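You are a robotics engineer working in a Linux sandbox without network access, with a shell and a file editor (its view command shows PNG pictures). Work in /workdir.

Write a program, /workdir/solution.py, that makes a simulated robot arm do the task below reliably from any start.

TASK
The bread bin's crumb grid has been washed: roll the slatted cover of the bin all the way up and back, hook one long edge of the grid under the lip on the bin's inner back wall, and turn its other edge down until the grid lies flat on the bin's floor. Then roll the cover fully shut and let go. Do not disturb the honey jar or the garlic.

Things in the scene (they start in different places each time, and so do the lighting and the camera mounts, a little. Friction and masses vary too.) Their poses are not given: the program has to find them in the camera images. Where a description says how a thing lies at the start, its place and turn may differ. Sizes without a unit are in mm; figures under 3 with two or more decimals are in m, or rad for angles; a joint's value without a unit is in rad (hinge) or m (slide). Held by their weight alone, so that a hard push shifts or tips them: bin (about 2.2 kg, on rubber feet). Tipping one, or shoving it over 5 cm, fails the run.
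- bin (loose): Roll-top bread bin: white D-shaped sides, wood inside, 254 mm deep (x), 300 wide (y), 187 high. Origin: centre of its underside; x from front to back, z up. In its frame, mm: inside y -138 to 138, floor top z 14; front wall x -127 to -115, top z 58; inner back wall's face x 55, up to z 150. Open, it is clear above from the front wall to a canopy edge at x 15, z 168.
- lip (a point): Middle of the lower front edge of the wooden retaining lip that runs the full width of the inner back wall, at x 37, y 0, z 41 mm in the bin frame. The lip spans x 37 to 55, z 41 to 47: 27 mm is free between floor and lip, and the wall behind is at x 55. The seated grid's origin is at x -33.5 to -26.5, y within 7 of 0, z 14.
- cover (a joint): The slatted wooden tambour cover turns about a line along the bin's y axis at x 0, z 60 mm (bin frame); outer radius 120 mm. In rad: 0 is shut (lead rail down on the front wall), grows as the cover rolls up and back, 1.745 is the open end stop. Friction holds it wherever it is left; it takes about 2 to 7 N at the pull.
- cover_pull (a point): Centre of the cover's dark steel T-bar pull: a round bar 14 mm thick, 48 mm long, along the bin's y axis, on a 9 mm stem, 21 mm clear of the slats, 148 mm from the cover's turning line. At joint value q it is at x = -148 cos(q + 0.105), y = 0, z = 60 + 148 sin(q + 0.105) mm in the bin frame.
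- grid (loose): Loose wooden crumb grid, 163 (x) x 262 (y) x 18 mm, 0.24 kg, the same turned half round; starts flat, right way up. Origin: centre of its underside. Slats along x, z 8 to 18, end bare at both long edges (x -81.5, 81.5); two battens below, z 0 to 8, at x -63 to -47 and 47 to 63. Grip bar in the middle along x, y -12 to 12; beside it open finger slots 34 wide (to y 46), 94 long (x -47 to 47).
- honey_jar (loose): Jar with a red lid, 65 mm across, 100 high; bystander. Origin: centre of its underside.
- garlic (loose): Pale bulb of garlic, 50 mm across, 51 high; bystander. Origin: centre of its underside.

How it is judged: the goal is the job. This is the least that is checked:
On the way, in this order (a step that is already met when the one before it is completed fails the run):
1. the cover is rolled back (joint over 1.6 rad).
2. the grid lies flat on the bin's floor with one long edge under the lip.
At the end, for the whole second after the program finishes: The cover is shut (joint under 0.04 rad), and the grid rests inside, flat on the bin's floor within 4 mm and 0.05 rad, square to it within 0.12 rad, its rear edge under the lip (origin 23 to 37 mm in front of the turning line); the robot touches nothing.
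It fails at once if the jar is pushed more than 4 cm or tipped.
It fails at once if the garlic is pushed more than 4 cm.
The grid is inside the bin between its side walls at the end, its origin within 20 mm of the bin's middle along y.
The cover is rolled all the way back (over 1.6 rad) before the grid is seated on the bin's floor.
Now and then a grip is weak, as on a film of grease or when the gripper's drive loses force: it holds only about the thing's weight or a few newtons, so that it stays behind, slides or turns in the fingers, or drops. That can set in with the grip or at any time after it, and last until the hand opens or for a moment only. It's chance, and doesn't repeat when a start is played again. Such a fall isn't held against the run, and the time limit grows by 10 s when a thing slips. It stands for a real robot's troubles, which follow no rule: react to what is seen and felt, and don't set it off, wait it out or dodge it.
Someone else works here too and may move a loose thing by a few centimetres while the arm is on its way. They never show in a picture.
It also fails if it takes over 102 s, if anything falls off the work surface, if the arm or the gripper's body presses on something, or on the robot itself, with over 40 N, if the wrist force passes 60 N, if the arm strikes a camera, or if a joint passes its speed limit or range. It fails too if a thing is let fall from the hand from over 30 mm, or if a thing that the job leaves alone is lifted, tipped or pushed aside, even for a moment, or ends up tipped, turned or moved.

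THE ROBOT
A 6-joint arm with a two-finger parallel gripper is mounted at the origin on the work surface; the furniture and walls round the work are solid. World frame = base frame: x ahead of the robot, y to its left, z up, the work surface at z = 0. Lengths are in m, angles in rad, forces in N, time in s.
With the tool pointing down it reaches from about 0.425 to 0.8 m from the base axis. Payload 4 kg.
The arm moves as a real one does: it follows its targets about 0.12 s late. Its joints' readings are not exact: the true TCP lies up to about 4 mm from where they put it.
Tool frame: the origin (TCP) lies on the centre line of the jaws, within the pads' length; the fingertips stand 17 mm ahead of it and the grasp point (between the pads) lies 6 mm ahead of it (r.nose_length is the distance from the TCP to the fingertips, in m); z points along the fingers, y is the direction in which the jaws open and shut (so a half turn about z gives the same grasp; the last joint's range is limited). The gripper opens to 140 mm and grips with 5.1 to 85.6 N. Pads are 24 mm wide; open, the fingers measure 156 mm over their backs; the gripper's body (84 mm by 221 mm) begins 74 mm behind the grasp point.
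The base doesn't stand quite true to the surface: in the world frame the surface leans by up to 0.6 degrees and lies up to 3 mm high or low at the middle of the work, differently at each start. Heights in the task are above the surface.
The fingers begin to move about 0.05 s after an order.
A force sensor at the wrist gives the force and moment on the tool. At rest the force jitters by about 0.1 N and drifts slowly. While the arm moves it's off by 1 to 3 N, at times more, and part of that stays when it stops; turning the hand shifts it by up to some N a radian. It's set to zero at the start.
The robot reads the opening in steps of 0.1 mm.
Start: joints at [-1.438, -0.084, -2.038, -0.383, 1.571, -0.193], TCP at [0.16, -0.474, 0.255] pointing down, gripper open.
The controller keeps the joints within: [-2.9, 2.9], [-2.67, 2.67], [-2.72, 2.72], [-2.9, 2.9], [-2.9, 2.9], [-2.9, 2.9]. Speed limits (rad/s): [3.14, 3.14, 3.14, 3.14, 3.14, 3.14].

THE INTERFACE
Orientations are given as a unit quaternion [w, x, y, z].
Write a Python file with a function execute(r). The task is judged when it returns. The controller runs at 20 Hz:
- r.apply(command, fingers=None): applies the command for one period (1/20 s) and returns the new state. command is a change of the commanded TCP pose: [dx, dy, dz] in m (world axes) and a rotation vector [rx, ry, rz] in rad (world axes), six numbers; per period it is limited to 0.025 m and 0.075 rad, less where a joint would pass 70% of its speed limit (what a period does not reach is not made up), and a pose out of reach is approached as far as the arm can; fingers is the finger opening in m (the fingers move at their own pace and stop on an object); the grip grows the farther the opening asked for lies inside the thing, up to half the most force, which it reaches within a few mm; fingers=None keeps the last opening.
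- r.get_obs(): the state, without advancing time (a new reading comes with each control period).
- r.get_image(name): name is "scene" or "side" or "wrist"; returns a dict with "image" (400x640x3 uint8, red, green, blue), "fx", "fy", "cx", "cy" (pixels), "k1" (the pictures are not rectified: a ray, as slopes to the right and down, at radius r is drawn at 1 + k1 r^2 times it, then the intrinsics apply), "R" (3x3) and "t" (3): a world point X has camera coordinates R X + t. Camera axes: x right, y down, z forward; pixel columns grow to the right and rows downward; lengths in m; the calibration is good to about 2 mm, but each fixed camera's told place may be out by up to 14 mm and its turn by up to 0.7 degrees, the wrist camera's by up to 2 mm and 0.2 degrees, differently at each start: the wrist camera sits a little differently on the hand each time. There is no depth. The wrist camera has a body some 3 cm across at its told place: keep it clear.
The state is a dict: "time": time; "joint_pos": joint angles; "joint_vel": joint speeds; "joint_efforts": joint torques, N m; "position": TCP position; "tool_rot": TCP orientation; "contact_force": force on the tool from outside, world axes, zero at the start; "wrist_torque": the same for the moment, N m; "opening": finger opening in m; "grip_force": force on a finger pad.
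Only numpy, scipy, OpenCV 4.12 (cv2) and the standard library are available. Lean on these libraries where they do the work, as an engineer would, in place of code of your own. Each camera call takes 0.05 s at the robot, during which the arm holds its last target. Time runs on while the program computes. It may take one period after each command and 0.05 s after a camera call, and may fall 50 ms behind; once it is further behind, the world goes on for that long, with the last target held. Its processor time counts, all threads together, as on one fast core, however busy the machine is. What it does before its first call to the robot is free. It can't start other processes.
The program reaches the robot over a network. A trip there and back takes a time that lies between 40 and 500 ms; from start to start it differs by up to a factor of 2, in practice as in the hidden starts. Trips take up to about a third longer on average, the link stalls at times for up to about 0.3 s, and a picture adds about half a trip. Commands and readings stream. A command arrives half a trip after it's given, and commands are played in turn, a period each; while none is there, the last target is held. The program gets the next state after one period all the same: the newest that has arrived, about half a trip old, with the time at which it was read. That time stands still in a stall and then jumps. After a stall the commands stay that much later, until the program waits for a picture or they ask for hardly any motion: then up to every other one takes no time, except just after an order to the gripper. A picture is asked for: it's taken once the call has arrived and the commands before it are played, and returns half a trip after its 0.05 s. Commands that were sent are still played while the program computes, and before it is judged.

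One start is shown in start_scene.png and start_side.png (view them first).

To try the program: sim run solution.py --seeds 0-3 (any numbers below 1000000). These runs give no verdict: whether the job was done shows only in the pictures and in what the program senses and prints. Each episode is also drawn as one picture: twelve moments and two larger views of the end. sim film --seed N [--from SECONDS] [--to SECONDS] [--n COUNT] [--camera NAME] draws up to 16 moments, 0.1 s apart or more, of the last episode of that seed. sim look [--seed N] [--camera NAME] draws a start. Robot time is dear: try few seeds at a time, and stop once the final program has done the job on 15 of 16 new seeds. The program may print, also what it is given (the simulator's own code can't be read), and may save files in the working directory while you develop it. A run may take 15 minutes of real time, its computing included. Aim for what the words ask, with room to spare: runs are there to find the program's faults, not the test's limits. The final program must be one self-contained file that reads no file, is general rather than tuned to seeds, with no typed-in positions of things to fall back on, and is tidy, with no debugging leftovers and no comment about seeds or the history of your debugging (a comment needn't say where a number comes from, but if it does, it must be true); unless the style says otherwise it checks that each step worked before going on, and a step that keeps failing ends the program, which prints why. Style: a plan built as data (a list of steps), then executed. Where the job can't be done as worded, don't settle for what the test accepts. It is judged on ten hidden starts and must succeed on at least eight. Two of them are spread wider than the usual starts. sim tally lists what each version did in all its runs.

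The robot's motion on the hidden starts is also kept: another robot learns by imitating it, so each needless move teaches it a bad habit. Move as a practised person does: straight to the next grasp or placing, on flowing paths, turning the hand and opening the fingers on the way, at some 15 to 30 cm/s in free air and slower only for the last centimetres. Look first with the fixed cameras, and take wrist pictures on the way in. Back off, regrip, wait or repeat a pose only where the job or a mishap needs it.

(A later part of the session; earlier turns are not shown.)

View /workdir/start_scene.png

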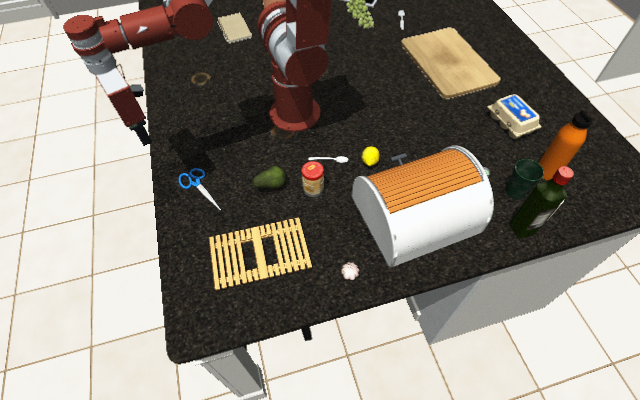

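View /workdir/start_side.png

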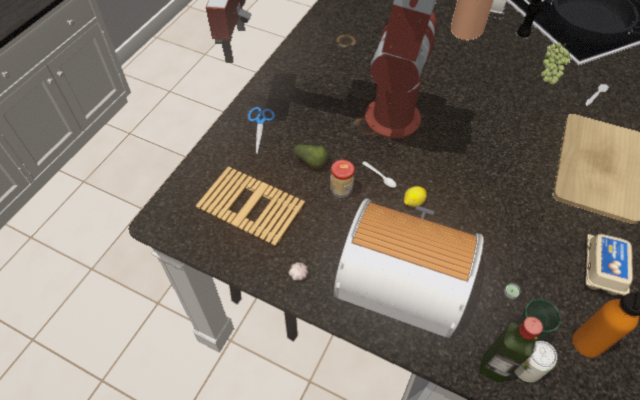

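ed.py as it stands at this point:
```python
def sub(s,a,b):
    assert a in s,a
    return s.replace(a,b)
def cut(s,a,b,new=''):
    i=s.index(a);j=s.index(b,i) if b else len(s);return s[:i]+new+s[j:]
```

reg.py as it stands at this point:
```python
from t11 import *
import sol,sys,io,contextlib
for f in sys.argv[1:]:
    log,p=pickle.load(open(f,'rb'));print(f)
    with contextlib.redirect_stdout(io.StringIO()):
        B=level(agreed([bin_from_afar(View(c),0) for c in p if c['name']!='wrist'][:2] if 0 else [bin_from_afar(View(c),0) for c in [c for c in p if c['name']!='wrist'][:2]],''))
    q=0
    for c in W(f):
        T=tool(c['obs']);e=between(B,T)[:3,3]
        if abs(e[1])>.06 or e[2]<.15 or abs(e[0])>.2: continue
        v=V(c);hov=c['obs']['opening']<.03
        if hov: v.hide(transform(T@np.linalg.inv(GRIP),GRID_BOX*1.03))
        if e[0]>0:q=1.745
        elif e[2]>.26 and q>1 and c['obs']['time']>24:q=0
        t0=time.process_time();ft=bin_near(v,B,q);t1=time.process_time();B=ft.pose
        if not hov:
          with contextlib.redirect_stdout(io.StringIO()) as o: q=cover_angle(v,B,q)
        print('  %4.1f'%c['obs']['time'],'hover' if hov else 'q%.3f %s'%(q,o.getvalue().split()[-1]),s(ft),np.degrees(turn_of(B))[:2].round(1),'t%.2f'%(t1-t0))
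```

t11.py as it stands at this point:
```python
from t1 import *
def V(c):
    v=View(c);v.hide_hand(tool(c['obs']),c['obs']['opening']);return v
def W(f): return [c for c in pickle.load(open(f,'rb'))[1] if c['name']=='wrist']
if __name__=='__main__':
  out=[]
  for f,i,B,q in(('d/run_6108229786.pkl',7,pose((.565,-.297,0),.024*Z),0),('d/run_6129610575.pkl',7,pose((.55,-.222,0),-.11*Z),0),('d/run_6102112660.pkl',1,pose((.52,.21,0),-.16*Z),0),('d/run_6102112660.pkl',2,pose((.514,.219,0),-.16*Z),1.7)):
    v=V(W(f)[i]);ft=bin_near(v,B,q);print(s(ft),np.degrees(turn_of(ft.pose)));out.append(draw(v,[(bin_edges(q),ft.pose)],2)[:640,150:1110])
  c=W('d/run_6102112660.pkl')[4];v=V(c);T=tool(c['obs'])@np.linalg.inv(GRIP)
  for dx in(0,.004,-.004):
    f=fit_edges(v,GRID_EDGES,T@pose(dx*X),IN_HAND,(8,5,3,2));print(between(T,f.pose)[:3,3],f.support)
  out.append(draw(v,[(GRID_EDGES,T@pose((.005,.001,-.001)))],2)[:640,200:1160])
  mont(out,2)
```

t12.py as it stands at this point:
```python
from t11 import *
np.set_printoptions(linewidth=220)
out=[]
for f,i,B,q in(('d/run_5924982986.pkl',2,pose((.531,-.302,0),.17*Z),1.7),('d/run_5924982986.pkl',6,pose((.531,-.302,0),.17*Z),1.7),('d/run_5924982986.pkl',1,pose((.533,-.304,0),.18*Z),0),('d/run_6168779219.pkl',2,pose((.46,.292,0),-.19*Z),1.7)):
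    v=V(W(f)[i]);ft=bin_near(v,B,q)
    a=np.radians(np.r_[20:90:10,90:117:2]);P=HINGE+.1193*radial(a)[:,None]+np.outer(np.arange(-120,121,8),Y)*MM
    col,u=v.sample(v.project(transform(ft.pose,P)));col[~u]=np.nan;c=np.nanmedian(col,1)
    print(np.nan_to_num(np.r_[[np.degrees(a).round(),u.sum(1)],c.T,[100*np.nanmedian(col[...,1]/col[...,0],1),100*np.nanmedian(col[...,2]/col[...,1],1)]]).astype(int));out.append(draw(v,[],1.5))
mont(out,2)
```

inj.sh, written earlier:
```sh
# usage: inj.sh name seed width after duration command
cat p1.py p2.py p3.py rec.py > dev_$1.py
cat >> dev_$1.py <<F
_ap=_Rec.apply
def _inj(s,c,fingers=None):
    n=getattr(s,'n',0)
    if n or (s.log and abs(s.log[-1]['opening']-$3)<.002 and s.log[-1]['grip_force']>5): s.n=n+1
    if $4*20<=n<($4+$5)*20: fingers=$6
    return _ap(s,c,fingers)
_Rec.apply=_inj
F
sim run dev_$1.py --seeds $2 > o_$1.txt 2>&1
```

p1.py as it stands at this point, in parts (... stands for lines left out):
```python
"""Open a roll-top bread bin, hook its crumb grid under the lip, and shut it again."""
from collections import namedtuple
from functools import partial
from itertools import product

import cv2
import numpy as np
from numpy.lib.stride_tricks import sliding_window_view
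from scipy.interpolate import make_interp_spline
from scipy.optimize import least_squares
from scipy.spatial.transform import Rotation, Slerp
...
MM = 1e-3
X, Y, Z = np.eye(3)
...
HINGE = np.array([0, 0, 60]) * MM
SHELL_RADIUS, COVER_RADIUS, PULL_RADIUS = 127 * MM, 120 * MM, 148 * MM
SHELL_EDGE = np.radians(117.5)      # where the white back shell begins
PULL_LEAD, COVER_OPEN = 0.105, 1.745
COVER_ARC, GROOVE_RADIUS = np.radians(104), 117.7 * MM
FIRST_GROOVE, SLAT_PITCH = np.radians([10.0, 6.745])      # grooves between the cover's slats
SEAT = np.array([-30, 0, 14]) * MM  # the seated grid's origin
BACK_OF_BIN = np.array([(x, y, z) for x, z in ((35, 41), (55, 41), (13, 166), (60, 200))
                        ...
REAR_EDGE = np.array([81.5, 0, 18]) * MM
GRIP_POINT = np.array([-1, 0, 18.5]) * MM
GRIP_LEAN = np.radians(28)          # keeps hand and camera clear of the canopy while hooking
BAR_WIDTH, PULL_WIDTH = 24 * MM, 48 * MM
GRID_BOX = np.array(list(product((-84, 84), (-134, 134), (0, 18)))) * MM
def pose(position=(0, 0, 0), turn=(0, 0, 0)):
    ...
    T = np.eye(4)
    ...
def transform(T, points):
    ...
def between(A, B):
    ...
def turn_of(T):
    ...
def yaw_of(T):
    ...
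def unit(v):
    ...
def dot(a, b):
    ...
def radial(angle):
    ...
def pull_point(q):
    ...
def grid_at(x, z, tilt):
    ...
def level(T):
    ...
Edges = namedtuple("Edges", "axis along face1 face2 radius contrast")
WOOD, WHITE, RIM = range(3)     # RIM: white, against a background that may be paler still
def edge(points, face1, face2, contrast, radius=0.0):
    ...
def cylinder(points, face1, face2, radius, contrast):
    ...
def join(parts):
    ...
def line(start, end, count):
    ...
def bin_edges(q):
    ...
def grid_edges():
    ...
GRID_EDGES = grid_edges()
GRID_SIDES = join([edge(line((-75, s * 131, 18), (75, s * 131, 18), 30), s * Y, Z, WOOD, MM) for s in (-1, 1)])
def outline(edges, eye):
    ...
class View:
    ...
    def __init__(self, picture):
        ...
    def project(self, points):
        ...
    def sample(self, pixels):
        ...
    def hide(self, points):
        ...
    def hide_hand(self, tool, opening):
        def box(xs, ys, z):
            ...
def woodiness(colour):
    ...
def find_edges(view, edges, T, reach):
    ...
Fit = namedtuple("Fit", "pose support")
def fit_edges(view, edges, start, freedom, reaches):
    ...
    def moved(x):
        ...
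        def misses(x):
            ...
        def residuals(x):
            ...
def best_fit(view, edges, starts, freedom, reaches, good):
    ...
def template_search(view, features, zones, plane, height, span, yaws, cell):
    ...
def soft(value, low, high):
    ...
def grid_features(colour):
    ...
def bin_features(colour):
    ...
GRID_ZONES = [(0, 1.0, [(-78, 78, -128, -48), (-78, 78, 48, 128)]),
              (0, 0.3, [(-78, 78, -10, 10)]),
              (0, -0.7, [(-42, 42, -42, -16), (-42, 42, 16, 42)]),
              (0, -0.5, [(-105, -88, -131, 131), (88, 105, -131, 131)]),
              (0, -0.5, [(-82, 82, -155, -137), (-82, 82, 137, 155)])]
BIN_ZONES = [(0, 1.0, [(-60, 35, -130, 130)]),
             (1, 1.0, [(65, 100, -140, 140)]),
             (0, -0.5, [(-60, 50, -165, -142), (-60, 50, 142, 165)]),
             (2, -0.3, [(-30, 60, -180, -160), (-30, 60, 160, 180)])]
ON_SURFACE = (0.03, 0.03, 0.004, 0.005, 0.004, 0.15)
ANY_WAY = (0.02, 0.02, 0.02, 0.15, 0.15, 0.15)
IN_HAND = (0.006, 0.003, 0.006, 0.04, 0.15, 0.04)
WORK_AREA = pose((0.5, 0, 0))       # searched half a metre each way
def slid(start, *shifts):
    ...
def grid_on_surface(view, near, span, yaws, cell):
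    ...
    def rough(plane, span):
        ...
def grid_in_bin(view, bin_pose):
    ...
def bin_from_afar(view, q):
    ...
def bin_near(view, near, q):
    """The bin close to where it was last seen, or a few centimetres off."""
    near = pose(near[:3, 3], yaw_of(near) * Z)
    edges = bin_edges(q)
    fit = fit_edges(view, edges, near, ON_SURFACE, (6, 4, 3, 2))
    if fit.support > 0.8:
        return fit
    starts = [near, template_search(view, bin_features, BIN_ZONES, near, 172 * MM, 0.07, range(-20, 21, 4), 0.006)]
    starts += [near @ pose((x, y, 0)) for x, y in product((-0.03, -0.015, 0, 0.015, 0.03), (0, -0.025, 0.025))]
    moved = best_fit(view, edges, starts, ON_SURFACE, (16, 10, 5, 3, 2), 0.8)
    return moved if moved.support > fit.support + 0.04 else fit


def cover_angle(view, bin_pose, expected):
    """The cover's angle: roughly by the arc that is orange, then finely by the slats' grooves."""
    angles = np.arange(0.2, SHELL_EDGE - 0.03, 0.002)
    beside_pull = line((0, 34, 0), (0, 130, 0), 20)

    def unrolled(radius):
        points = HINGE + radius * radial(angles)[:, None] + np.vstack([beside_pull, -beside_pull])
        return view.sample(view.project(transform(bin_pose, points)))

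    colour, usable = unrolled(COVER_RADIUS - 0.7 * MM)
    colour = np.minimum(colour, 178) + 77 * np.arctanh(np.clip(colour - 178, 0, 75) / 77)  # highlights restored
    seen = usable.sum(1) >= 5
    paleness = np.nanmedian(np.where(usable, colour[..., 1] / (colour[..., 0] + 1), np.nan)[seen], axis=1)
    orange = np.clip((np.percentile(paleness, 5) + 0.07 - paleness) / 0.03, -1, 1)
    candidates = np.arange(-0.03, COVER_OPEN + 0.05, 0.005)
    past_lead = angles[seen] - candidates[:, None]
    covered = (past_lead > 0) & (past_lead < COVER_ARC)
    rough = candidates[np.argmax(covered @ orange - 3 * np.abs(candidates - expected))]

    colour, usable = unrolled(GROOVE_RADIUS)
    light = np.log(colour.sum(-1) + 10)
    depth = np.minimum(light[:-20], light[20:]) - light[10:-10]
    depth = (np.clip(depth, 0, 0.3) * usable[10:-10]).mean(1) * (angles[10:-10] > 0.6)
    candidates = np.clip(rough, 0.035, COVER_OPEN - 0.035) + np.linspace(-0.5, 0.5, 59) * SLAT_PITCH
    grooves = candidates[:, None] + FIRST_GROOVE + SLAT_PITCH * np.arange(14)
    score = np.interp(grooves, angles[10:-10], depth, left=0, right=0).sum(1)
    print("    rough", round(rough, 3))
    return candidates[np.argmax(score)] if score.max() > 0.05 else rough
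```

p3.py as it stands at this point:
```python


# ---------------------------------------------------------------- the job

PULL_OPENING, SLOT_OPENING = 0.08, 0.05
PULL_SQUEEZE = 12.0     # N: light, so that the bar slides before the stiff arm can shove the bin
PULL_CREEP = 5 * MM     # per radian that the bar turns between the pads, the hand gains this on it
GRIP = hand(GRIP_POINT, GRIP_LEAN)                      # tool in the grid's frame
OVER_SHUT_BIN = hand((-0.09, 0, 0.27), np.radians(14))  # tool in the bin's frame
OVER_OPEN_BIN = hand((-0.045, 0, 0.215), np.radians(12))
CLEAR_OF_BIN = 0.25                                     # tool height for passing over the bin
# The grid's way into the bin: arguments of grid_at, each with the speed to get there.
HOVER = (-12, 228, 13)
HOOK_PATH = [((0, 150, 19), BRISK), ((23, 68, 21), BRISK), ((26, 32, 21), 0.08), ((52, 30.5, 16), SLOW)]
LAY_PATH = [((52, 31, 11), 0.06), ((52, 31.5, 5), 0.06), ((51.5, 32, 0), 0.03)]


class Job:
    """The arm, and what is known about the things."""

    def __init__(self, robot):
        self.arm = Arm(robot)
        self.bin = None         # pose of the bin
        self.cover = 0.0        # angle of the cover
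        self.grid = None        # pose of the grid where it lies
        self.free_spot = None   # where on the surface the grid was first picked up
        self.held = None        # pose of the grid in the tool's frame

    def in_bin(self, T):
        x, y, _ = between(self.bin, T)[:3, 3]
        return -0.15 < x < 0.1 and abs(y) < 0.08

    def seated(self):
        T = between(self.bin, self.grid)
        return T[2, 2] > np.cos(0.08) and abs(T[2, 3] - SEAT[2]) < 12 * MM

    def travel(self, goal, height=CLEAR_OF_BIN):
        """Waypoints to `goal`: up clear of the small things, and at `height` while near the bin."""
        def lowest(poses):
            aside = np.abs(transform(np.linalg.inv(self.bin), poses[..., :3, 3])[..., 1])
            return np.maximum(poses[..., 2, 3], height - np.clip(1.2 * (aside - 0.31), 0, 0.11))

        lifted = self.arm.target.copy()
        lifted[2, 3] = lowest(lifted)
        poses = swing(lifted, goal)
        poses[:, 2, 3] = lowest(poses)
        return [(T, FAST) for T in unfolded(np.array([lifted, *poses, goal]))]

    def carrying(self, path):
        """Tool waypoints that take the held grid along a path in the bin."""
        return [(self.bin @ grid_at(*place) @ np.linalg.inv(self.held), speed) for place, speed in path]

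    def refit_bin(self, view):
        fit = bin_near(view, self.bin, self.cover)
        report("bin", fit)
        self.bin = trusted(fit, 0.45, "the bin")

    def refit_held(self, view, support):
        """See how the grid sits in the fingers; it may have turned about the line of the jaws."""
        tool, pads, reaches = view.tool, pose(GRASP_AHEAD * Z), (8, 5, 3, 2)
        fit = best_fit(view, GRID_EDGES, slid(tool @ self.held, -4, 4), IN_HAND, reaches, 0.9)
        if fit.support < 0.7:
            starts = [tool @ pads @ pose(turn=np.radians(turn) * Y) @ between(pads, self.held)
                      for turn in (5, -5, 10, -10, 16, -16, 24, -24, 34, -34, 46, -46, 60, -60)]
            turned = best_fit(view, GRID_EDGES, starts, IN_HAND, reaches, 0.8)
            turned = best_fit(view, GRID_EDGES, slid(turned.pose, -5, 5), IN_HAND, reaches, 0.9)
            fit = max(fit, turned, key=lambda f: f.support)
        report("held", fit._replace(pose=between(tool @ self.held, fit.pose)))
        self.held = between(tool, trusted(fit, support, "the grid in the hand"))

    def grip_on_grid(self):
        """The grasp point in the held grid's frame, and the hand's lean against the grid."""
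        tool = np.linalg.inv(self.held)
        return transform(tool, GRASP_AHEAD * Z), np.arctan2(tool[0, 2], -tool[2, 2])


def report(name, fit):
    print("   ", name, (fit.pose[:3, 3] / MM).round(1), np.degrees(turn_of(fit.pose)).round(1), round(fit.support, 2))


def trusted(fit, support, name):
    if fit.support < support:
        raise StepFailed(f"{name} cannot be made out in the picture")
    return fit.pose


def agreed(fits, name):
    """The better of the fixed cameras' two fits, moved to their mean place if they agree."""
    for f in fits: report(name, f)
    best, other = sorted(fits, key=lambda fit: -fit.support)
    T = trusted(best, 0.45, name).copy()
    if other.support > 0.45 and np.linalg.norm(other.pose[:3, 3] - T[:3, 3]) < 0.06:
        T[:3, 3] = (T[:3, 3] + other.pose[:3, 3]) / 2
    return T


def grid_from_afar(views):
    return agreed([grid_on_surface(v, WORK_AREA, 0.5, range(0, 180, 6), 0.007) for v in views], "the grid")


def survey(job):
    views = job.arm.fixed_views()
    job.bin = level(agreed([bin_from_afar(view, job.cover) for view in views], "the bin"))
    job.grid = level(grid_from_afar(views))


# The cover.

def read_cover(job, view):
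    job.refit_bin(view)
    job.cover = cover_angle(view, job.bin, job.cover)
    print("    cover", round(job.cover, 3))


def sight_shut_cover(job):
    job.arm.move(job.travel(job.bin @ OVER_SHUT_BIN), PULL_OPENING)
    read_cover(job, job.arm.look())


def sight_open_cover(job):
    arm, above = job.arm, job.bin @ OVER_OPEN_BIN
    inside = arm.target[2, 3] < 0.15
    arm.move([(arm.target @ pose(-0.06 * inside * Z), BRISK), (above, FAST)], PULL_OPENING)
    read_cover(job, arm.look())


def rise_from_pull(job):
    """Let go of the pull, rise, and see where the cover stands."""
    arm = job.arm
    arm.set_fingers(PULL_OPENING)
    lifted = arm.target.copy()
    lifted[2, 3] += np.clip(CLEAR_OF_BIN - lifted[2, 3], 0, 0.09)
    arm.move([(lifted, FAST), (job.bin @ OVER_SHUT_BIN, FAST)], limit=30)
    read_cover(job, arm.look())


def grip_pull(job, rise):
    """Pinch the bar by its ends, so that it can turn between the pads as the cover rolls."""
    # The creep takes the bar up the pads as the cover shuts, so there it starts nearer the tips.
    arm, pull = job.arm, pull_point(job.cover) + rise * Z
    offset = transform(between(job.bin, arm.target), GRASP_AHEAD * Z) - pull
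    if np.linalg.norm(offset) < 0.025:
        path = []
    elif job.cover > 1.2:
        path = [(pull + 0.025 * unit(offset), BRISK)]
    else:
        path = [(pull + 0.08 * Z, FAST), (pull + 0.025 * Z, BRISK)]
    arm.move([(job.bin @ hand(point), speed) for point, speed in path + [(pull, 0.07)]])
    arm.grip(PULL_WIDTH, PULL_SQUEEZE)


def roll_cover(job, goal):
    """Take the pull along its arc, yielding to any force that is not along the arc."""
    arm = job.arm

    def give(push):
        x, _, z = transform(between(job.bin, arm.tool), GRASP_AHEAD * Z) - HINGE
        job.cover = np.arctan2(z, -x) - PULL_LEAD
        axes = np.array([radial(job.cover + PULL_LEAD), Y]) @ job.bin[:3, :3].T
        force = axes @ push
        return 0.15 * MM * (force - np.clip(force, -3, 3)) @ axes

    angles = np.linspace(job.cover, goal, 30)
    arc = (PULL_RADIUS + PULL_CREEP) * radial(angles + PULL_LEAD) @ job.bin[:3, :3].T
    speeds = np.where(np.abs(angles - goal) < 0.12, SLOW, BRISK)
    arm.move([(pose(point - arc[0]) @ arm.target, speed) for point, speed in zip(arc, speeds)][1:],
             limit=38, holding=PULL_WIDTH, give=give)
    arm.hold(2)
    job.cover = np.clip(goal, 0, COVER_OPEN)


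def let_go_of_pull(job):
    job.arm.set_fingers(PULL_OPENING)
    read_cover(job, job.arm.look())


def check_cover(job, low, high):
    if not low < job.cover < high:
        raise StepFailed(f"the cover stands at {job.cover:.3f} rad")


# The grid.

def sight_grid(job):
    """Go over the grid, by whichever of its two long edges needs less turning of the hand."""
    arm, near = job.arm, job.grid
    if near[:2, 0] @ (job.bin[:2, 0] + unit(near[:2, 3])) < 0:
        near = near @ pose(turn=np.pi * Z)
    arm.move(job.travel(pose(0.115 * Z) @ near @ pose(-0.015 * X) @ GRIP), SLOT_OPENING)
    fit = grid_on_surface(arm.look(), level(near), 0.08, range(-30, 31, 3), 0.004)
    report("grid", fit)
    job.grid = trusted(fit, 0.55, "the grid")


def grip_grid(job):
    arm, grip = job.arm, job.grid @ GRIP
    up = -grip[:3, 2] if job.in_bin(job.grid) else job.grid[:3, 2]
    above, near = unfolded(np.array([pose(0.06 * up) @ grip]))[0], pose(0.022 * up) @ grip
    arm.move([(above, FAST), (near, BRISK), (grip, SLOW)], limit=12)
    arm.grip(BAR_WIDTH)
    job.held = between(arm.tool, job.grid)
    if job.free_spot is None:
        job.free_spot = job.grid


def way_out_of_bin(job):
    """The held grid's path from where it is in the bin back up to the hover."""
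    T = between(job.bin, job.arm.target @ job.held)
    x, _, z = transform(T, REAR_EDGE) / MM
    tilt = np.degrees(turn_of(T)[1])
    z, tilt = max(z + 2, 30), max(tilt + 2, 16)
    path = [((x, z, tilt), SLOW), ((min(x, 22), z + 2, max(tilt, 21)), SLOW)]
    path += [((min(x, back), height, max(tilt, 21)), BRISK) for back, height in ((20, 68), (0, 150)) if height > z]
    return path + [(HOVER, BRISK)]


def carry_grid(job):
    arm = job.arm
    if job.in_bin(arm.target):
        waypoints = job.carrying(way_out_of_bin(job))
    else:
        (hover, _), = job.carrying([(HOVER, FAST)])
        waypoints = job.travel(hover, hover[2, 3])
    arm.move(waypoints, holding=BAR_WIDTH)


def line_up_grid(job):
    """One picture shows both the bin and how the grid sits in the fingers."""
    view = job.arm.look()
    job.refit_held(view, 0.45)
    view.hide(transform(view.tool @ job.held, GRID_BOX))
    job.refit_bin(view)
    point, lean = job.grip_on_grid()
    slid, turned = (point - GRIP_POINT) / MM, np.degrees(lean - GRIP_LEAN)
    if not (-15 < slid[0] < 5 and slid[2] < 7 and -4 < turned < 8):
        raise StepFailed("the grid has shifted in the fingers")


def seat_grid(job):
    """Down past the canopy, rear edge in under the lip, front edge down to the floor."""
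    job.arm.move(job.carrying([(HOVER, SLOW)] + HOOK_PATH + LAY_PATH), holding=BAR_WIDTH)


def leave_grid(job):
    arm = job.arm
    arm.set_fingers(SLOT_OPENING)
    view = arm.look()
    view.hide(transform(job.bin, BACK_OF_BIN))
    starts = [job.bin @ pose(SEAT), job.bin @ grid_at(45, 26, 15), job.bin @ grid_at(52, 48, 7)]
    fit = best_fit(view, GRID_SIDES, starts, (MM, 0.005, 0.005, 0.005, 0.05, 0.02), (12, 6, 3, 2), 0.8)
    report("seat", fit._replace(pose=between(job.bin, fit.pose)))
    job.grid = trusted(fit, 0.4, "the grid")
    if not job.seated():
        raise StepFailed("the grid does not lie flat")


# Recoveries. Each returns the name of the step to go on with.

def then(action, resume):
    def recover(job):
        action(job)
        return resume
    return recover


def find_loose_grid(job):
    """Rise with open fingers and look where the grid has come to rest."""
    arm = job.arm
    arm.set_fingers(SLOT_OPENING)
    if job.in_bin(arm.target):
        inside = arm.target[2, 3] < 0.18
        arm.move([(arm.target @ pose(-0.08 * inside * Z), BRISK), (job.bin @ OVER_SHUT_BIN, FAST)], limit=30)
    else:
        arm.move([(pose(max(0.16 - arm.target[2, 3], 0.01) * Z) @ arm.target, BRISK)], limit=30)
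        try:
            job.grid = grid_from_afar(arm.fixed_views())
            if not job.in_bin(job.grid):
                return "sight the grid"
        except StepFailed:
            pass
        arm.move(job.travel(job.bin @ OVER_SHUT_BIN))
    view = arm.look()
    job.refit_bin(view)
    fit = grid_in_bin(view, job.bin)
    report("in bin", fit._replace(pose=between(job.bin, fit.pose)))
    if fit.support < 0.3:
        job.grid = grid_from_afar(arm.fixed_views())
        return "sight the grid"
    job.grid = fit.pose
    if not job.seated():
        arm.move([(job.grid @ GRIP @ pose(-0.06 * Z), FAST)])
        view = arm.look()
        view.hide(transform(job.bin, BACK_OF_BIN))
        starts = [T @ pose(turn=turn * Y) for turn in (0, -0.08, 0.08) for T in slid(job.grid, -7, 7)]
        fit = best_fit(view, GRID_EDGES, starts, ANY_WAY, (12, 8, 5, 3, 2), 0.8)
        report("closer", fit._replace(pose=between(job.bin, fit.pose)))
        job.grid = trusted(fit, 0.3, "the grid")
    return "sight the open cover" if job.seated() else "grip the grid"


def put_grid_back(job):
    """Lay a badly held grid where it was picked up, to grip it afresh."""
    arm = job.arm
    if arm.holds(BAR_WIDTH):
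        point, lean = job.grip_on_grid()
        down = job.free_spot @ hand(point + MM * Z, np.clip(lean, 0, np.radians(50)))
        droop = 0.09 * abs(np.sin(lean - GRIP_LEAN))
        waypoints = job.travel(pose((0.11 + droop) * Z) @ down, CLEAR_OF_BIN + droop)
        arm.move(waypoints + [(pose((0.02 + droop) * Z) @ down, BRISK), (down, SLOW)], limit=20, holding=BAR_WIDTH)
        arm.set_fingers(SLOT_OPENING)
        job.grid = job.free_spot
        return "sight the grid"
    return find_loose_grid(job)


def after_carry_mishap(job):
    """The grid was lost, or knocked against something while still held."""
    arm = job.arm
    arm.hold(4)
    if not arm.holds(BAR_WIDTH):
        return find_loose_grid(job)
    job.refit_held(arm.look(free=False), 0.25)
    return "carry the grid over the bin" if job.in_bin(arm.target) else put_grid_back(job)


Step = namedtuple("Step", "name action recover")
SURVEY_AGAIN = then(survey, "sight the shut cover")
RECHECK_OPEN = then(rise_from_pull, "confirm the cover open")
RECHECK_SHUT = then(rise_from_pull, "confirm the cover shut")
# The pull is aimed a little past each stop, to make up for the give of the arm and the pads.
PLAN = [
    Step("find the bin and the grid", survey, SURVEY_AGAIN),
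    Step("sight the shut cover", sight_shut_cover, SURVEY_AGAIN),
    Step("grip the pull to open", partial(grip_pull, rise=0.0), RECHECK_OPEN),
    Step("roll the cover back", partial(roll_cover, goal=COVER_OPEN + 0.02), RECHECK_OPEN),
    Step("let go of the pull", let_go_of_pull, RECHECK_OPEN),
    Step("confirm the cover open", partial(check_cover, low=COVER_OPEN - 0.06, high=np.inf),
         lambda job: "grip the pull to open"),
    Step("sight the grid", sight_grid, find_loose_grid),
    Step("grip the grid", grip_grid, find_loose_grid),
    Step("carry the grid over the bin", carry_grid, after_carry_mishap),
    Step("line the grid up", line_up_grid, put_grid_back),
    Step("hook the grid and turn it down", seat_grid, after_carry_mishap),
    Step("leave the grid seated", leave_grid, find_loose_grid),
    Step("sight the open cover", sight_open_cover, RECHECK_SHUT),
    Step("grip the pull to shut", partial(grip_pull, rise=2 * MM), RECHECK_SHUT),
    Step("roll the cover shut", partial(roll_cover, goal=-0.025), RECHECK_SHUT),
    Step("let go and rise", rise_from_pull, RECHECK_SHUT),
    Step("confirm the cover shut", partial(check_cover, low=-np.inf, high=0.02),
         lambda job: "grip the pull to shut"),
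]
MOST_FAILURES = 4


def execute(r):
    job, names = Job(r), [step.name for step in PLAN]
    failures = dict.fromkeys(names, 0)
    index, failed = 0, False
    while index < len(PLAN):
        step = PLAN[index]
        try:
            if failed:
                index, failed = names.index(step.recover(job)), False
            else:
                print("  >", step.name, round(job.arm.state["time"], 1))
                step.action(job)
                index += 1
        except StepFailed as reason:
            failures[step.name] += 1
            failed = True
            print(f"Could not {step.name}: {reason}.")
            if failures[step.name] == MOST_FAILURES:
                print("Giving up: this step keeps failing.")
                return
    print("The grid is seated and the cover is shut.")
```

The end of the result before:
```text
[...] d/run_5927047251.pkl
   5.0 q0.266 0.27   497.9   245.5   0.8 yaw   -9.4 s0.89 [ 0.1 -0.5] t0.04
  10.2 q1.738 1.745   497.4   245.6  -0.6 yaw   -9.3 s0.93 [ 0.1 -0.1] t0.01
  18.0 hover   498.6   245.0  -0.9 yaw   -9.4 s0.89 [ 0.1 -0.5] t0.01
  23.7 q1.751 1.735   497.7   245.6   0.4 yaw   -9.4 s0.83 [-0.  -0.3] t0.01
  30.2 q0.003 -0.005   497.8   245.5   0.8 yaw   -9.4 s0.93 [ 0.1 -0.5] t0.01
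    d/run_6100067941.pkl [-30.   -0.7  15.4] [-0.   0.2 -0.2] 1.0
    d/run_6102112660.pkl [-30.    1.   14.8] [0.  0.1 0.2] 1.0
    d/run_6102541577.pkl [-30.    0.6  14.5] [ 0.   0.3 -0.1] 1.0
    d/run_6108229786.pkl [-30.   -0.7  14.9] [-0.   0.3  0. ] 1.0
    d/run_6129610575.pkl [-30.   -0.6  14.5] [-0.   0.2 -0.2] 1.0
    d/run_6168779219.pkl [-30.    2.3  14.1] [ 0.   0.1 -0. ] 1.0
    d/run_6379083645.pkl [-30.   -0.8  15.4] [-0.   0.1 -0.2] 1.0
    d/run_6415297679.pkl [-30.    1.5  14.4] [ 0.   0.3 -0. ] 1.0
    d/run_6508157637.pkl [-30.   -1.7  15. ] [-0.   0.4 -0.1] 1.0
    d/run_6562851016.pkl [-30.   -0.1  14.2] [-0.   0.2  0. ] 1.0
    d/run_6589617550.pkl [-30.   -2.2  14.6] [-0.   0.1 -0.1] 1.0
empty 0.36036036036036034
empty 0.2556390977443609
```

```bash
cd /workdir; python3 - <<'E'
from ed import *
s=open('p1.py').read()
s=cut(s,'def cover_angle',None,'''def cover_angle(view, bin_pose, expected):
    """The cover's angle: its grooves give it up to whole slats, the arc that is orange gives the rest."""
    angles = np.arange(0.2, SHELL_EDGE - 0.03, 0.002)
    beside_pull = line((0, 34, 0), (0, 130, 0), 20)

    def unrolled(radius):
        points = HINGE + radius * radial(angles)[:, None] + np.vstack([beside_pull, -beside_pull])
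        return view.project(transform(bin_pose, points))

    pixels = unrolled(COVER_RADIUS - 0.7 * MM)
    colour, usable = view.sample(pixels)
    seen = usable.sum(1) >= 5
    if not seen.any():
        raise StepFailed("the cover is not in the picture")
    # The camera flattens its highlights, which would make a bright cover look pale.
    colour = np.minimum(colour, 178) + 77 * np.arctanh(np.clip(colour - 178, 0, 75) / 77)
    paleness = np.nanmedian(np.where(usable, colour[..., 1] / (colour[..., 0] + 1), np.nan)[seen], axis=1)
    orange = np.clip((np.percentile(paleness, 5) + 0.07 - paleness) / 0.03, -1, 1)
    orange *= np.linalg.norm(np.gradient(pixels[:, 0], axis=0), axis=1)[seen]

    def likeliest(candidates):
        past_lead = angles[seen] - candidates[:, None]
        covered = (past_lead > 0) & (past_lead < COVER_ARC)
        return candidates[np.argmax(covered @ orange - 0.5 * np.abs(candidates - expected))]

    rough = likeliest(np.arange(0, COVER_OPEN + 0.005, 0.005))
    colour, usable = view.sample(unrolled(GROOVE_RADIUS))
    light = np.log(colour.sum(-1) + 10)
    depth = np.minimum(light[:-20], light[20:]) - light[10:-10]
    depth = (np.clip(depth, 0, 0.3) * usable[10:-10]).mean(1) * (angles[10:-10] > 0.6)
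    phases = rough + np.linspace(-0.5, 0.5, 59) * SLAT_PITCH
    grooves = phases[:, None] + FIRST_GROOVE + SLAT_PITCH * np.arange(14)
    score = np.interp(grooves, angles[10:-10], depth, left=0, right=0).sum(1)
    print("    rough", round(rough, 3))
    if score.max() < 0.05:
        return rough
    candidates = phases[np.argmax(score)] + SLAT_PITCH * np.arange(-1, 2)
    return likeliest(candidates[(candidates > -0.04) & (candidates < COVER_OPEN + 0.04)])
''')
s=sub(s,"if fit.support > 0.8:\n        return fit","if fit.support > 0.7:\n        return fit")
open('p1.py','w').write(s)
s=open('p3.py').read()
s=sub(s,'trusted(fit, 0.45, "the bin")','trusted(fit, 0.55, "the bin")')
s=sub(s,"trusted(best, 0.45, name)","trusted(best, 0.6, name)");s=sub(s,"other.support > 0.45","other.support > 0.6")
s=cut(s,"def find_loose_grid","def put_grid_back",'''def find_loose_grid(job):
    """Rise with open fingers and look where the grid has come to rest."""
    arm, over_bin = job.arm, job.bin @ OVER_SHUT_BIN
    arm.set_fingers(SLOT_OPENING)
    if job.in_bin(arm.target):
        arm.move(job.out_of_bin(over_bin), limit=30)
    else:
        arm.move([(T, BRISK) for T, _ in job.travel(arm.target)[:1]], limit=30)
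    with suppress(StepFailed):
        job.grid = grid_from_afar(arm.fixed_views())
        if not job.in_bin(job.grid):
            return "sight the grid"

    if not job.in_bin(arm.target):
        arm.move(job.travel(over_bin))
    view = arm.look()
    job.refit_bin(view)
    fit = grid_in_bin(view, job.bin)
    report("in bin", fit._replace(pose=between(job.bin, fit.pose)))
    job.grid = trusted(fit, 0.38, "the grid")
    if not job.seated():
        arm.move([(job.grid @ GRIP @ pose(-0.06 * Z), FAST)])
        view = arm.look()
        view.hide(transform(job.bin, BACK_OF_BIN))
        starts = [T @ pose(turn=turn * Y) for turn in (0, -0.08, 0.08) for T in slid(job.grid, -7, 7)]
        fit = best_fit(view, GRID_EDGES, starts, ANY_WAY, (12, 8, 5, 3, 2), 0.8)
        report("closer", fit._replace(pose=between(job.bin, fit.pose)))
        job.grid = trusted(fit, 0.3, "the grid")
    return "sight the open cover" if job.seated() else "grip the grid"


''')
s=sub(s,"    def carrying(self",'''    def out_of_bin(self, goal):
        """Waypoints that draw the empty hand back along its fingers, if it is low, then to `goal`."""
        back = 0.07 if self.arm.target[2, 3] < 0.16 else 0.0
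        return [(self.arm.target @ pose(-back * Z), BRISK), (goal, FAST)]

    def carrying(self''')
s=cut(s,"    arm, above = job.arm, job.bin @ OVER_OPEN_BIN","\n\ndef rise_from","    job.arm.move(job.out_of_bin(job.bin @ OVER_OPEN_BIN), PULL_OPENING)\n    read_cover(job, job.arm.look())\n")
open('p3.py','w').write(s)
E
sed -i 's/^from functools import partial/from contextlib import suppress\nfrom functools import partial/' p1.py
cat p1.py p2.py p3.py > sol.py; OMP_NUM_THREADS=1 python3 reg.py d/run_6*.pkl d/run_59*.pkl d/run_5690577997.pkl d/run_5543498178.pkl d/run_5543141056.pkl| grep -v hover | awk '{printf "%s %s | ", $2,$3} /^d/{print ""}'
cat > fake.sh <<'E'
cat p1.py p2.py p3.py rec.py > dev_$1.py
cat >> dev_$1.py <<F
_n=[0]
def _lu(job):
    line_up_grid(job); _n[0]+=1
    if _n[0]==1: $3
PLAN[[s.name for s in PLAN].index("line the grid up")]=Step("line the grid up",_lu,put_grid_back)
F
sim run dev_$1.py --seeds $2 > o_$1.txt 2>&1
E
bash fake.sh a 13 'raise StepFailed("fake")'; bash fake.sh b 14 'job.bin=job.bin@pose(-.011*X)'; bash fake.sh c 15 'job.bin=job.bin@pose(.014*X)';  bash inj.sh d 16 .0235 3.3 .3 .029; bash inj.sh e 17 .0235 4.6 .3 .029; cat o_[a-e].txt | grep -v "rough\|the bin \[\|  > [flcr]\|  bin\|cover [0-9]"
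```

```text
  | 
q0.409 0.46 | q1.735 1.745 | q1.751 1.735 | q0.000 0.0 |   | 
q0.225 0.205 | q1.727 1.745 | q1.745 1.725 | q0.006 0.0 |   | 
q0.033 0.035 | q1.725 1.735 | q1.746 1.72 | q-0.016 0.0 |   | 
q0.044 0.04 | q1.739 1.745 | q1.751 1.735 | q0.002 0.0 | q0.000 0.0 | q0.000 0.0 | q0.002 0.0 | q0.000 0.0 | q0.000 0.0 | q0.000 0.0 |   | 
q0.194 0.18 | q1.737 1.745 | q1.753 1.735 | q0.004 0.0 | q0.006 0.0 | q0.006 0.0 | q0.006 0.0 | q0.006 0.0 | q0.006 0.0 | q0.006 0.0 |   | 
q0.379 0.375 | q1.737 1.745 | q1.751 1.735 | q0.004 0.0 |   | 
q0.529 0.48 | q1.737 1.745 | q1.749 1.735 | q0.002 0.0 |   | 
q0.035 0.035 | q1.723 1.735 | q1.758 1.73 | q1.753 1.735 | q0.004 0.0 |   | 
q0.195 0.185 | q1.737 1.745 |   | 
q0.169 0.165 | q1.738 1.74 | q1.755 1.735 | q0.002 0.0 |   | 
q0.389 0.395 | q1.739 1.745 | q1.756 1.73 | q1.751 1.735 | q0.002 0.0 |   | 
q0.207 0.205 | q1.127 1.125 | q1.743 1.745 | q1.758 1.73 | q0.004 0.0 |   | 
q0.215 0.205 | q1.735 1.745 | q1.753 1.735 | q0.000 0.0 |   | 
q0.381 0.375 | q0.378 0.37 | q0.379 0.375 | q0.380 0.37 |   | 
q0.015 0.005 | q1.737 1.745 | q1.753 1.735 | q0.004 0.0 |   | 
q0.250 0.205 | q1.737 1.745 | q1.749 1.735 | q0.002 0.0 |   | 
q0.250 0.205 | q1.694 1.67 | q0.775 0.785 | q1.682 1.66 | q0.824 0.83 | q1.692 1.67 | q0.753 0.765 |   | 
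q0.015 0.005 | q1.649 1.665 | q1.668 1.65 | q1.737 1.745 | q1.753 1.735 | q1.071 1.075 | q0.004 0.0 | q0.002 0.0 | q0.004 0.0 | q0.004 0.0 |   | 
q0.252 0.205 | q1.660 1.67 | q1.675 1.655 | q1.737 1.745 | q1.753 1.725 | q1.747 1.735 | q0.909 0.915 | q0.008 0.0 | q0.008 0.0 | seed 13: ran (40.71 s, 0.21 s of it while the program computed)
  peaks (forces smoothed over 0.04 s; joint_speed as a share of its limit): {'wrist_N': 28.0, 'joint_speed': 0.45}; upsets: ['grid was moved 32 mm at 9.7 s']
  printed:
        the grid [565.3 328.7  -2.4] [-1.00e-01 -1.00e-01  1.74e+02] 0.99
        the grid [554.9 324.3   9.2] [  0.3  -0.  174.3] 0.99
      > grip the pull to open 2.6
      > sight the grid 7.5
        grid [549.2 300.    1.2] [ 0.1 -0.  -5.7] 0.99
      > grip the grid 10.9
        held [-0.4  0.1 -0.5] [0.1 0.2 0. ] 0.77
    Could not line the grid up: fake.
      > sight the grid 20.7
        grid [549.1 300.4   1.3] [-0.  -0.  -5.8] 0.98
      > grip the grid 22.1
        held [-0.6 -0.  -0.6] [0.2 0.2 0. ] 0.75
      > hook the grid and turn it down 27.6
        seat [-30.   -0.9  14.7] [-0.   0.7 -0.1] 1.0
      > grip the pull to shut 33.2
    The grid is seated and the cover is shut.
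    saved d/run_6789914232.pkl
seed 13 drawn, picture: /workdir/pics/film_36_13.png
1 run
seed 14: ran (37.95 s, 0.79 s of it while the program computed)
  peaks (forces smoothed over 0.04 s; joint_speed as a share of its limit): {'wrist_N': 28.77, 'joint_speed': 0.48}
  printed:
        the grid [469.6 330.8  -3. ] [-0.   0.  82.3] 0.91
        the grid [485.3 307.   -1.4] [-0.2 -0.2 82.3] 0.99
      > grip the pull to open 3.1
      > sight the grid 8.4
        grid [473.5 319.3  -1.7] [-0.1 -0.  82. ] 1.0
      > grip the grid 11.4
        held [-0.4  1.5 -0.9] [-0.1  0.1  0. ] 0.65
      > hook the grid and turn it down 16.5
    Could not hook the grid and turn it down: the hand met a force of 20 N.
        held [-1.4 -0.7  0.5] [0.3 3.1 0.1] 0.55
        held [ 0.7  0.7 -0.1] [-0.4  0.8 -0.2] 0.7
      > hook the grid and turn it down 23.7
        seat [-30.   -2.1  13.6] [-0.   0.3 -0. ] 1.0
      > grip the pull to shut 30.1
        cover -0.002
    The grid is seated and the cover is shut.
    saved d/run_6821851349.pkl
seed 14 drawn, picture: /workdir/pics/film_37_14.png
1 run
seed 15: ran (36.83 s, 0.43 s of it while the program computed)
  peaks (forces smoothed over 0.04 s; joint_speed as a share of its limit): {'wrist_N': 35.27, 'joint_speed': 0.46}
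  printed:
        the grid [ 525.5 -172.1   -6.1] [ 0.  -0.1 30.9] 1.0
        the grid [ 520.8 -167.5   -2. ] [ 0.1 -0.  31.1] 0.98
      > grip the pull to open 4.8
      > sight the grid 9.9
        grid [ 525.8 -171.1   -2. ] [ 0.2  0.  31.2] 0.97
      > grip the grid 12.7
        held [-0.2  3.1 -1.1] [ 0.3 -0.1  0. ] 0.78
      > hook the grid and turn it down 17.6
    Could not hook the grid and turn it down: the hand met a force of 22 N.
        held [-10.5  -0.1  -1.2] [ 0.3 -3.7  0.3] 0.59
        held [11.2  0.2  0. ] [-0.1  0.8  0. ] 0.75
      > hook the grid and turn it down 22.8
        seat [-30.    2.4  14.6] [ 0.   0.7 -0.3] 1.0
      > grip the pull to shut 29.1
    The grid is seated and the cover is shut.
    saved d/run_6859181231.pkl
seed 15 drawn, picture: /workdir/pics/film_38_15.png
1 run
seed 16: ran (49.65 s, 1.88 s of it while the program computed)
  peaks (forces smoothed over 0.04 s; joint_speed as a share of its limit): {'wrist_N': 24.72, 'joint_speed': 0.47}; upsets: ['grid was moved 20 mm at 9.7 s']
  printed:
        the grid [574.4 157.5  -4.6] [-0.1 -0.  93. ] 0.99
        the grid [579.4 133.5   4.2] [-0.   0.  93.3] 0.92
      > grip the pull to open 2.8
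      > sight the grid 7.8
        grid [584.8 140.9   1.9] [ 0.1  0.  93.2] 0.98
      > grip the grid 10.7
        held [ 0.1  1.7 -0.7] [0.2 0.3 0. ] 0.78
      > hook the grid and turn it down 15.6
    Could not hook the grid and turn it down: it slipped out of the fingers.
        the grid [ 415.9 -220.6   47. ] [ -2.3 -13.2  -2. ] 0.74
        the grid [ 390.9 -308.9    1.4] [ 1.000e-01 -0.000e+00  1.762e+02] 0.5
        in bin [-65.2  -3.1  36.4] [ 2.4 14.3  0.8] 0.46
        closer [-62.6  -2.8  30.6] [ 0.9 19.2  0.6] 0.44
      > grip the grid 21.0
        held [-7.7  0.7 -1.4] [-0.6  2.4 -0.8] 0.41
    Could not line the grid up: the grid in the hand cannot be made out in the picture.
      > sight the grid 28.9
        grid [585.6 118.2   1.8] [ 0.  -0.  92.7] 0.96
      > grip the grid 30.5
        held [-0.   1.2 -0.5] [ 0.1  0.3 -0. ] 0.77
      > hook the grid and turn it down 35.4
        seat [-30.   -1.9  14.2] [-0.   0.8 -0.2] 1.0
      > grip the pull to shut 41.6
    The grid is seated and the cover is shut.
    saved d/run_6914343898.pkl
seed 16 drawn, picture: /workdir/pics/film_39_16.png
1 run
seed 17: ran (49.48 s, 4.8 s of it while the program computed)
  peaks (forces smoothed over 0.04 s; joint_speed as a share of its limit): {'wrist_N': 26.25, 'joint_speed': 0.45}
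  printed:
        the grid [ 628.5 -290.1   -2. ] [ 0.  -0.1  4.1] 1.0
        the grid [ 614.7 -304.5    2.4] [-0.1  0.   3.7] 0.99
      > grip the pull to open 4.5
      > sight the grid 10.1
        grid [ 6.249e+02 -2.894e+02  6.000e-01] [0.2 0.  3.5] 0.93
      > grip the grid 13.0
        held [-0.3  1.4 -0.4] [0.3 0.  0. ] 0.77
      > hook the grid and turn it down 18.1
    Could not hook the grid and turn it down: it slipped out of the fingers.
        the grid [466.8 307.8 -44.2] [-0.7 -7.2 -2.2] 0.53
        the grid [522.  221.9  76.2] [ -5.1 -15.6   0.6] 0.58
        in bin [-90.2  -0.6  50.2] [ 0.2 20.6  0.2] 0.69
        closer [-90.   -0.1  49.4] [-0.1 20.5  0.1] 0.6
      > grip the grid 25.1
    Could not grip the grid: the fingers closed to 12 mm without a hold.
        the grid [528.1 289.9  50. ] [-18.7 -18.4  12.3] 0.53
        the grid [523.7 225.4  69.1] [ -1.5 -19.9  -2.3] 0.56
        in bin [-90.6   6.9  44. ] [-0.2 15.6  0.1] 0.6
        closer [-91.    7.6  43.2] [-0.5 15.4  0. ] 0.62
      > grip the grid 33.2
    Could not grip the grid: the hand met a force of 14 N.
        the grid [524.1 307.1  36.8] [-13.8 -20.    8.8] 0.59
        the grid [526.2 224.   68.9] [ -2.4 -22.   -1.5] 0.41
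        in bin [-31.3   5.4  26.7] [-3.5  0.3  0.4] 0.46
        closer [-28.2   7.4  16.6] [-0.6  0.3 -0.1] 0.53
      > grip the pull to shut 41.8
    The grid is seated and the cover is shut.
    saved d/run_6974958239.pkl
seed 17 drawn, picture: /workdir/pics/film_40_17.png
1 run
```

```bash
cd /workdir; OMP_NUM_THREADS=1 python3 reg.py d/run_6100067941.pkl d/run_6379083645.pkl d/run_6589617550.pkl d/run_6562851016.pkl d/run_5927047251.pkl | grep -A1 ^d; grep -m2 -A1 "rough" o_[a-e].txt | grep -v "^--" | head -30; cat > t12.py <<'E'
from t11 import *
np.set_printoptions(linewidth=220)
for f,i,B,q in(('d/run_6379083645.pkl',1,pose((.549,-.318,-.004),-.086*Z),.4),('d/run_6589617550.pkl',1,pose((.53,-.218,.004),-.126*Z),.3),('d/run_6562851016.pkl',1,pose((.494,.236,-.004),-.186*Z),.3)):
    v=V(W(f)[i]);ft=bin_near(v,B,q);print(s(ft))
    a=np.arange(.2,.6,.02);a=np.r_[a,1.9:2.03:.02];P=HINGE+.1193*radial(a)[:,None]+np.outer(np.r_[34:131:5,-130:-33:5],Y)*MM
    col,u=v.sample(v.project(transform(ft.pose,P)));col[~u]=np.nan;c=np.nanmedian(col,1)
    print(np.nan_to_num(np.r_[[100*a,u.sum(1)],c.T,[100*np.nanmedian(col[...,1]/col[...,0],1)]]).astype(int));print(cover_angle(v,ft.pose,0))
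E
python3 t12.py
```

```text
d/run_6100067941.pkl
   2.8 q0.409 0.46   547.6  -319.8  -1.8 yaw   -5.1 s0.74 [ 0.  -0.3] t0.01
--
d/run_6379083645.pkl
   2.8 q0.529 0.48   546.7  -320.8  -0.3 yaw   -5.1 s0.73 [-0.1 -0.2] t0.01
--
d/run_6589617550.pkl
   3.2 q0.215 0.205   532.5  -223.1  -3.3 yaw   -7.2 s0.78 [-0.1 -0.6] t0.01
--
d/run_6562851016.pkl
   4.5 q0.207 0.205   496.4   232.6 -11.9 yaw  -10.6 s0.70 [0.1 0.8] t0.01
--
d/run_5927047251.pkl
   5.0 q0.250 0.205   502.7   249.2  -8.9 yaw   -9.4 s0.70 [-0.1 -0.6] t0.01
o_a.txt:        rough 0.395
o_a.txt-        cover 0.401
o_a.txt:        rough 1.745
o_a.txt-        cover 1.739
o_b.txt:        rough 0.205
o_b.txt-        cover 0.227
o_b.txt:        rough 1.745
o_b.txt-        cover 1.737
o_c.txt:        rough 0.41
o_c.txt-        cover 0.398
o_c.txt:        rough 1.745
o_c.txt-        cover 1.739
o_d.txt:        rough 0.315
o_d.txt-        cover 0.327
o_d.txt:        rough 1.745
o_d.txt-        cover 1.737
o_e.txt:        rough 0.0
o_e.txt-        cover 0.008
o_e.txt:        rough 1.745
o_e.txt-        cover 1.739
  548.9  -317.8  -4.5 yaw   -4.9 s0.92
[[ 20  22  24  26  27  29  31  34  35  37  39  41  43  45  47  49  51  53  55  57 190 192 194 196 198 200 202]
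 [ 20  20  19  20  20  20  20  21  21  20  20  21  21  21  21  22  22  22  22  22  40  40  40  40  40  40  40]
 [219 220 206 206 207 206 202 198 182 155 124  92  67  66  66  72  78  91 101  92 233 227 222 219 192 234 230]
 [181 183 157 157 157 157 153 149 134 111  85  58  41  38  39  42  46  53  58  53 151 142 138 136 115 152 146]
 [112 115  95  95  95  94  92  90  80  64  48  31  21  19  19  21  23  26  29  26  74  69  68  66  56  73  71]
 [ 82  83  84  83  83  83  82  75  74  73  69  64  59  58  58  58  58  58  58  58  64  62  62  61  60  65  63]]
    rough 0.415
0.40282181468479134
  530.0  -218.3   3.7 yaw   -7.2 s0.98
[[ 20  22  24  26  27  29  31  34  35  37  39  41  43  45  47  49  51  53  55  57 190 192 194 196 198 200 202]
 [ 17  17  18  18  18  18  18  19  18  18  17  18  18  18  19  19  19  20  20  19  40  40  40  40  40  40  40]
 [144 143 144 141 138 130 117 100  85  78  73  73  75  83  95 103  96  84  81  84 209 170 203 216 210 206 202]
 [107 107 107 104 101  95  83  68  55  48  44  43  45  50  56  61  57  50  48  50 131 104 126 137 132 128 126]
 [ 68  68  68  66  64  60  51  41  32  27  24  23  24  26  30  33  31  27  26  27  70  55  67  73  70  68  67]
 [ 74  74  74  73  73  72  70  67  64  62  60  60  60  59  59  59  59  59  59  60  62  61  62  63  62  62  62]]
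    rough 0.345
0.3470296975525348
  494.2   236.4  -4.7 yaw  -10.6 s0.97
[[ 20  22  24  26  27  29  31  34  35  37  39  41  43  45  47  49  51  53  55  57 190 192 194 196 198 200 202]
 [ 18  19  19  19  19  18  19  19  19  20  20  20  20  21  19  19  20  20  20  21  40  40  40  40  40  40  40]
 [ 95  93  91  89  88  87  88  91  96  97  99  91  84  84  92 104 110  94  89  93 207 209 164 167 195 198 205]
 [ 59  58  56  54  53  52  52  54  56  57  58  54  49  49  54  61  65  56  53  55 128 130  98 100 120 121 126]
 [ 33  32  30  29  28  27  27  28  29  30  30  28  26  26  29  31  33  29  27  28  65  66  50  51  60  61  64]
 [ 62  62  61  61  60  59  59  59  58  58  58  59  59  59  59  59  59  59  59  59  61  62  60  60  61  61  61]]
    rough 0.205
0.25574243881336967
```

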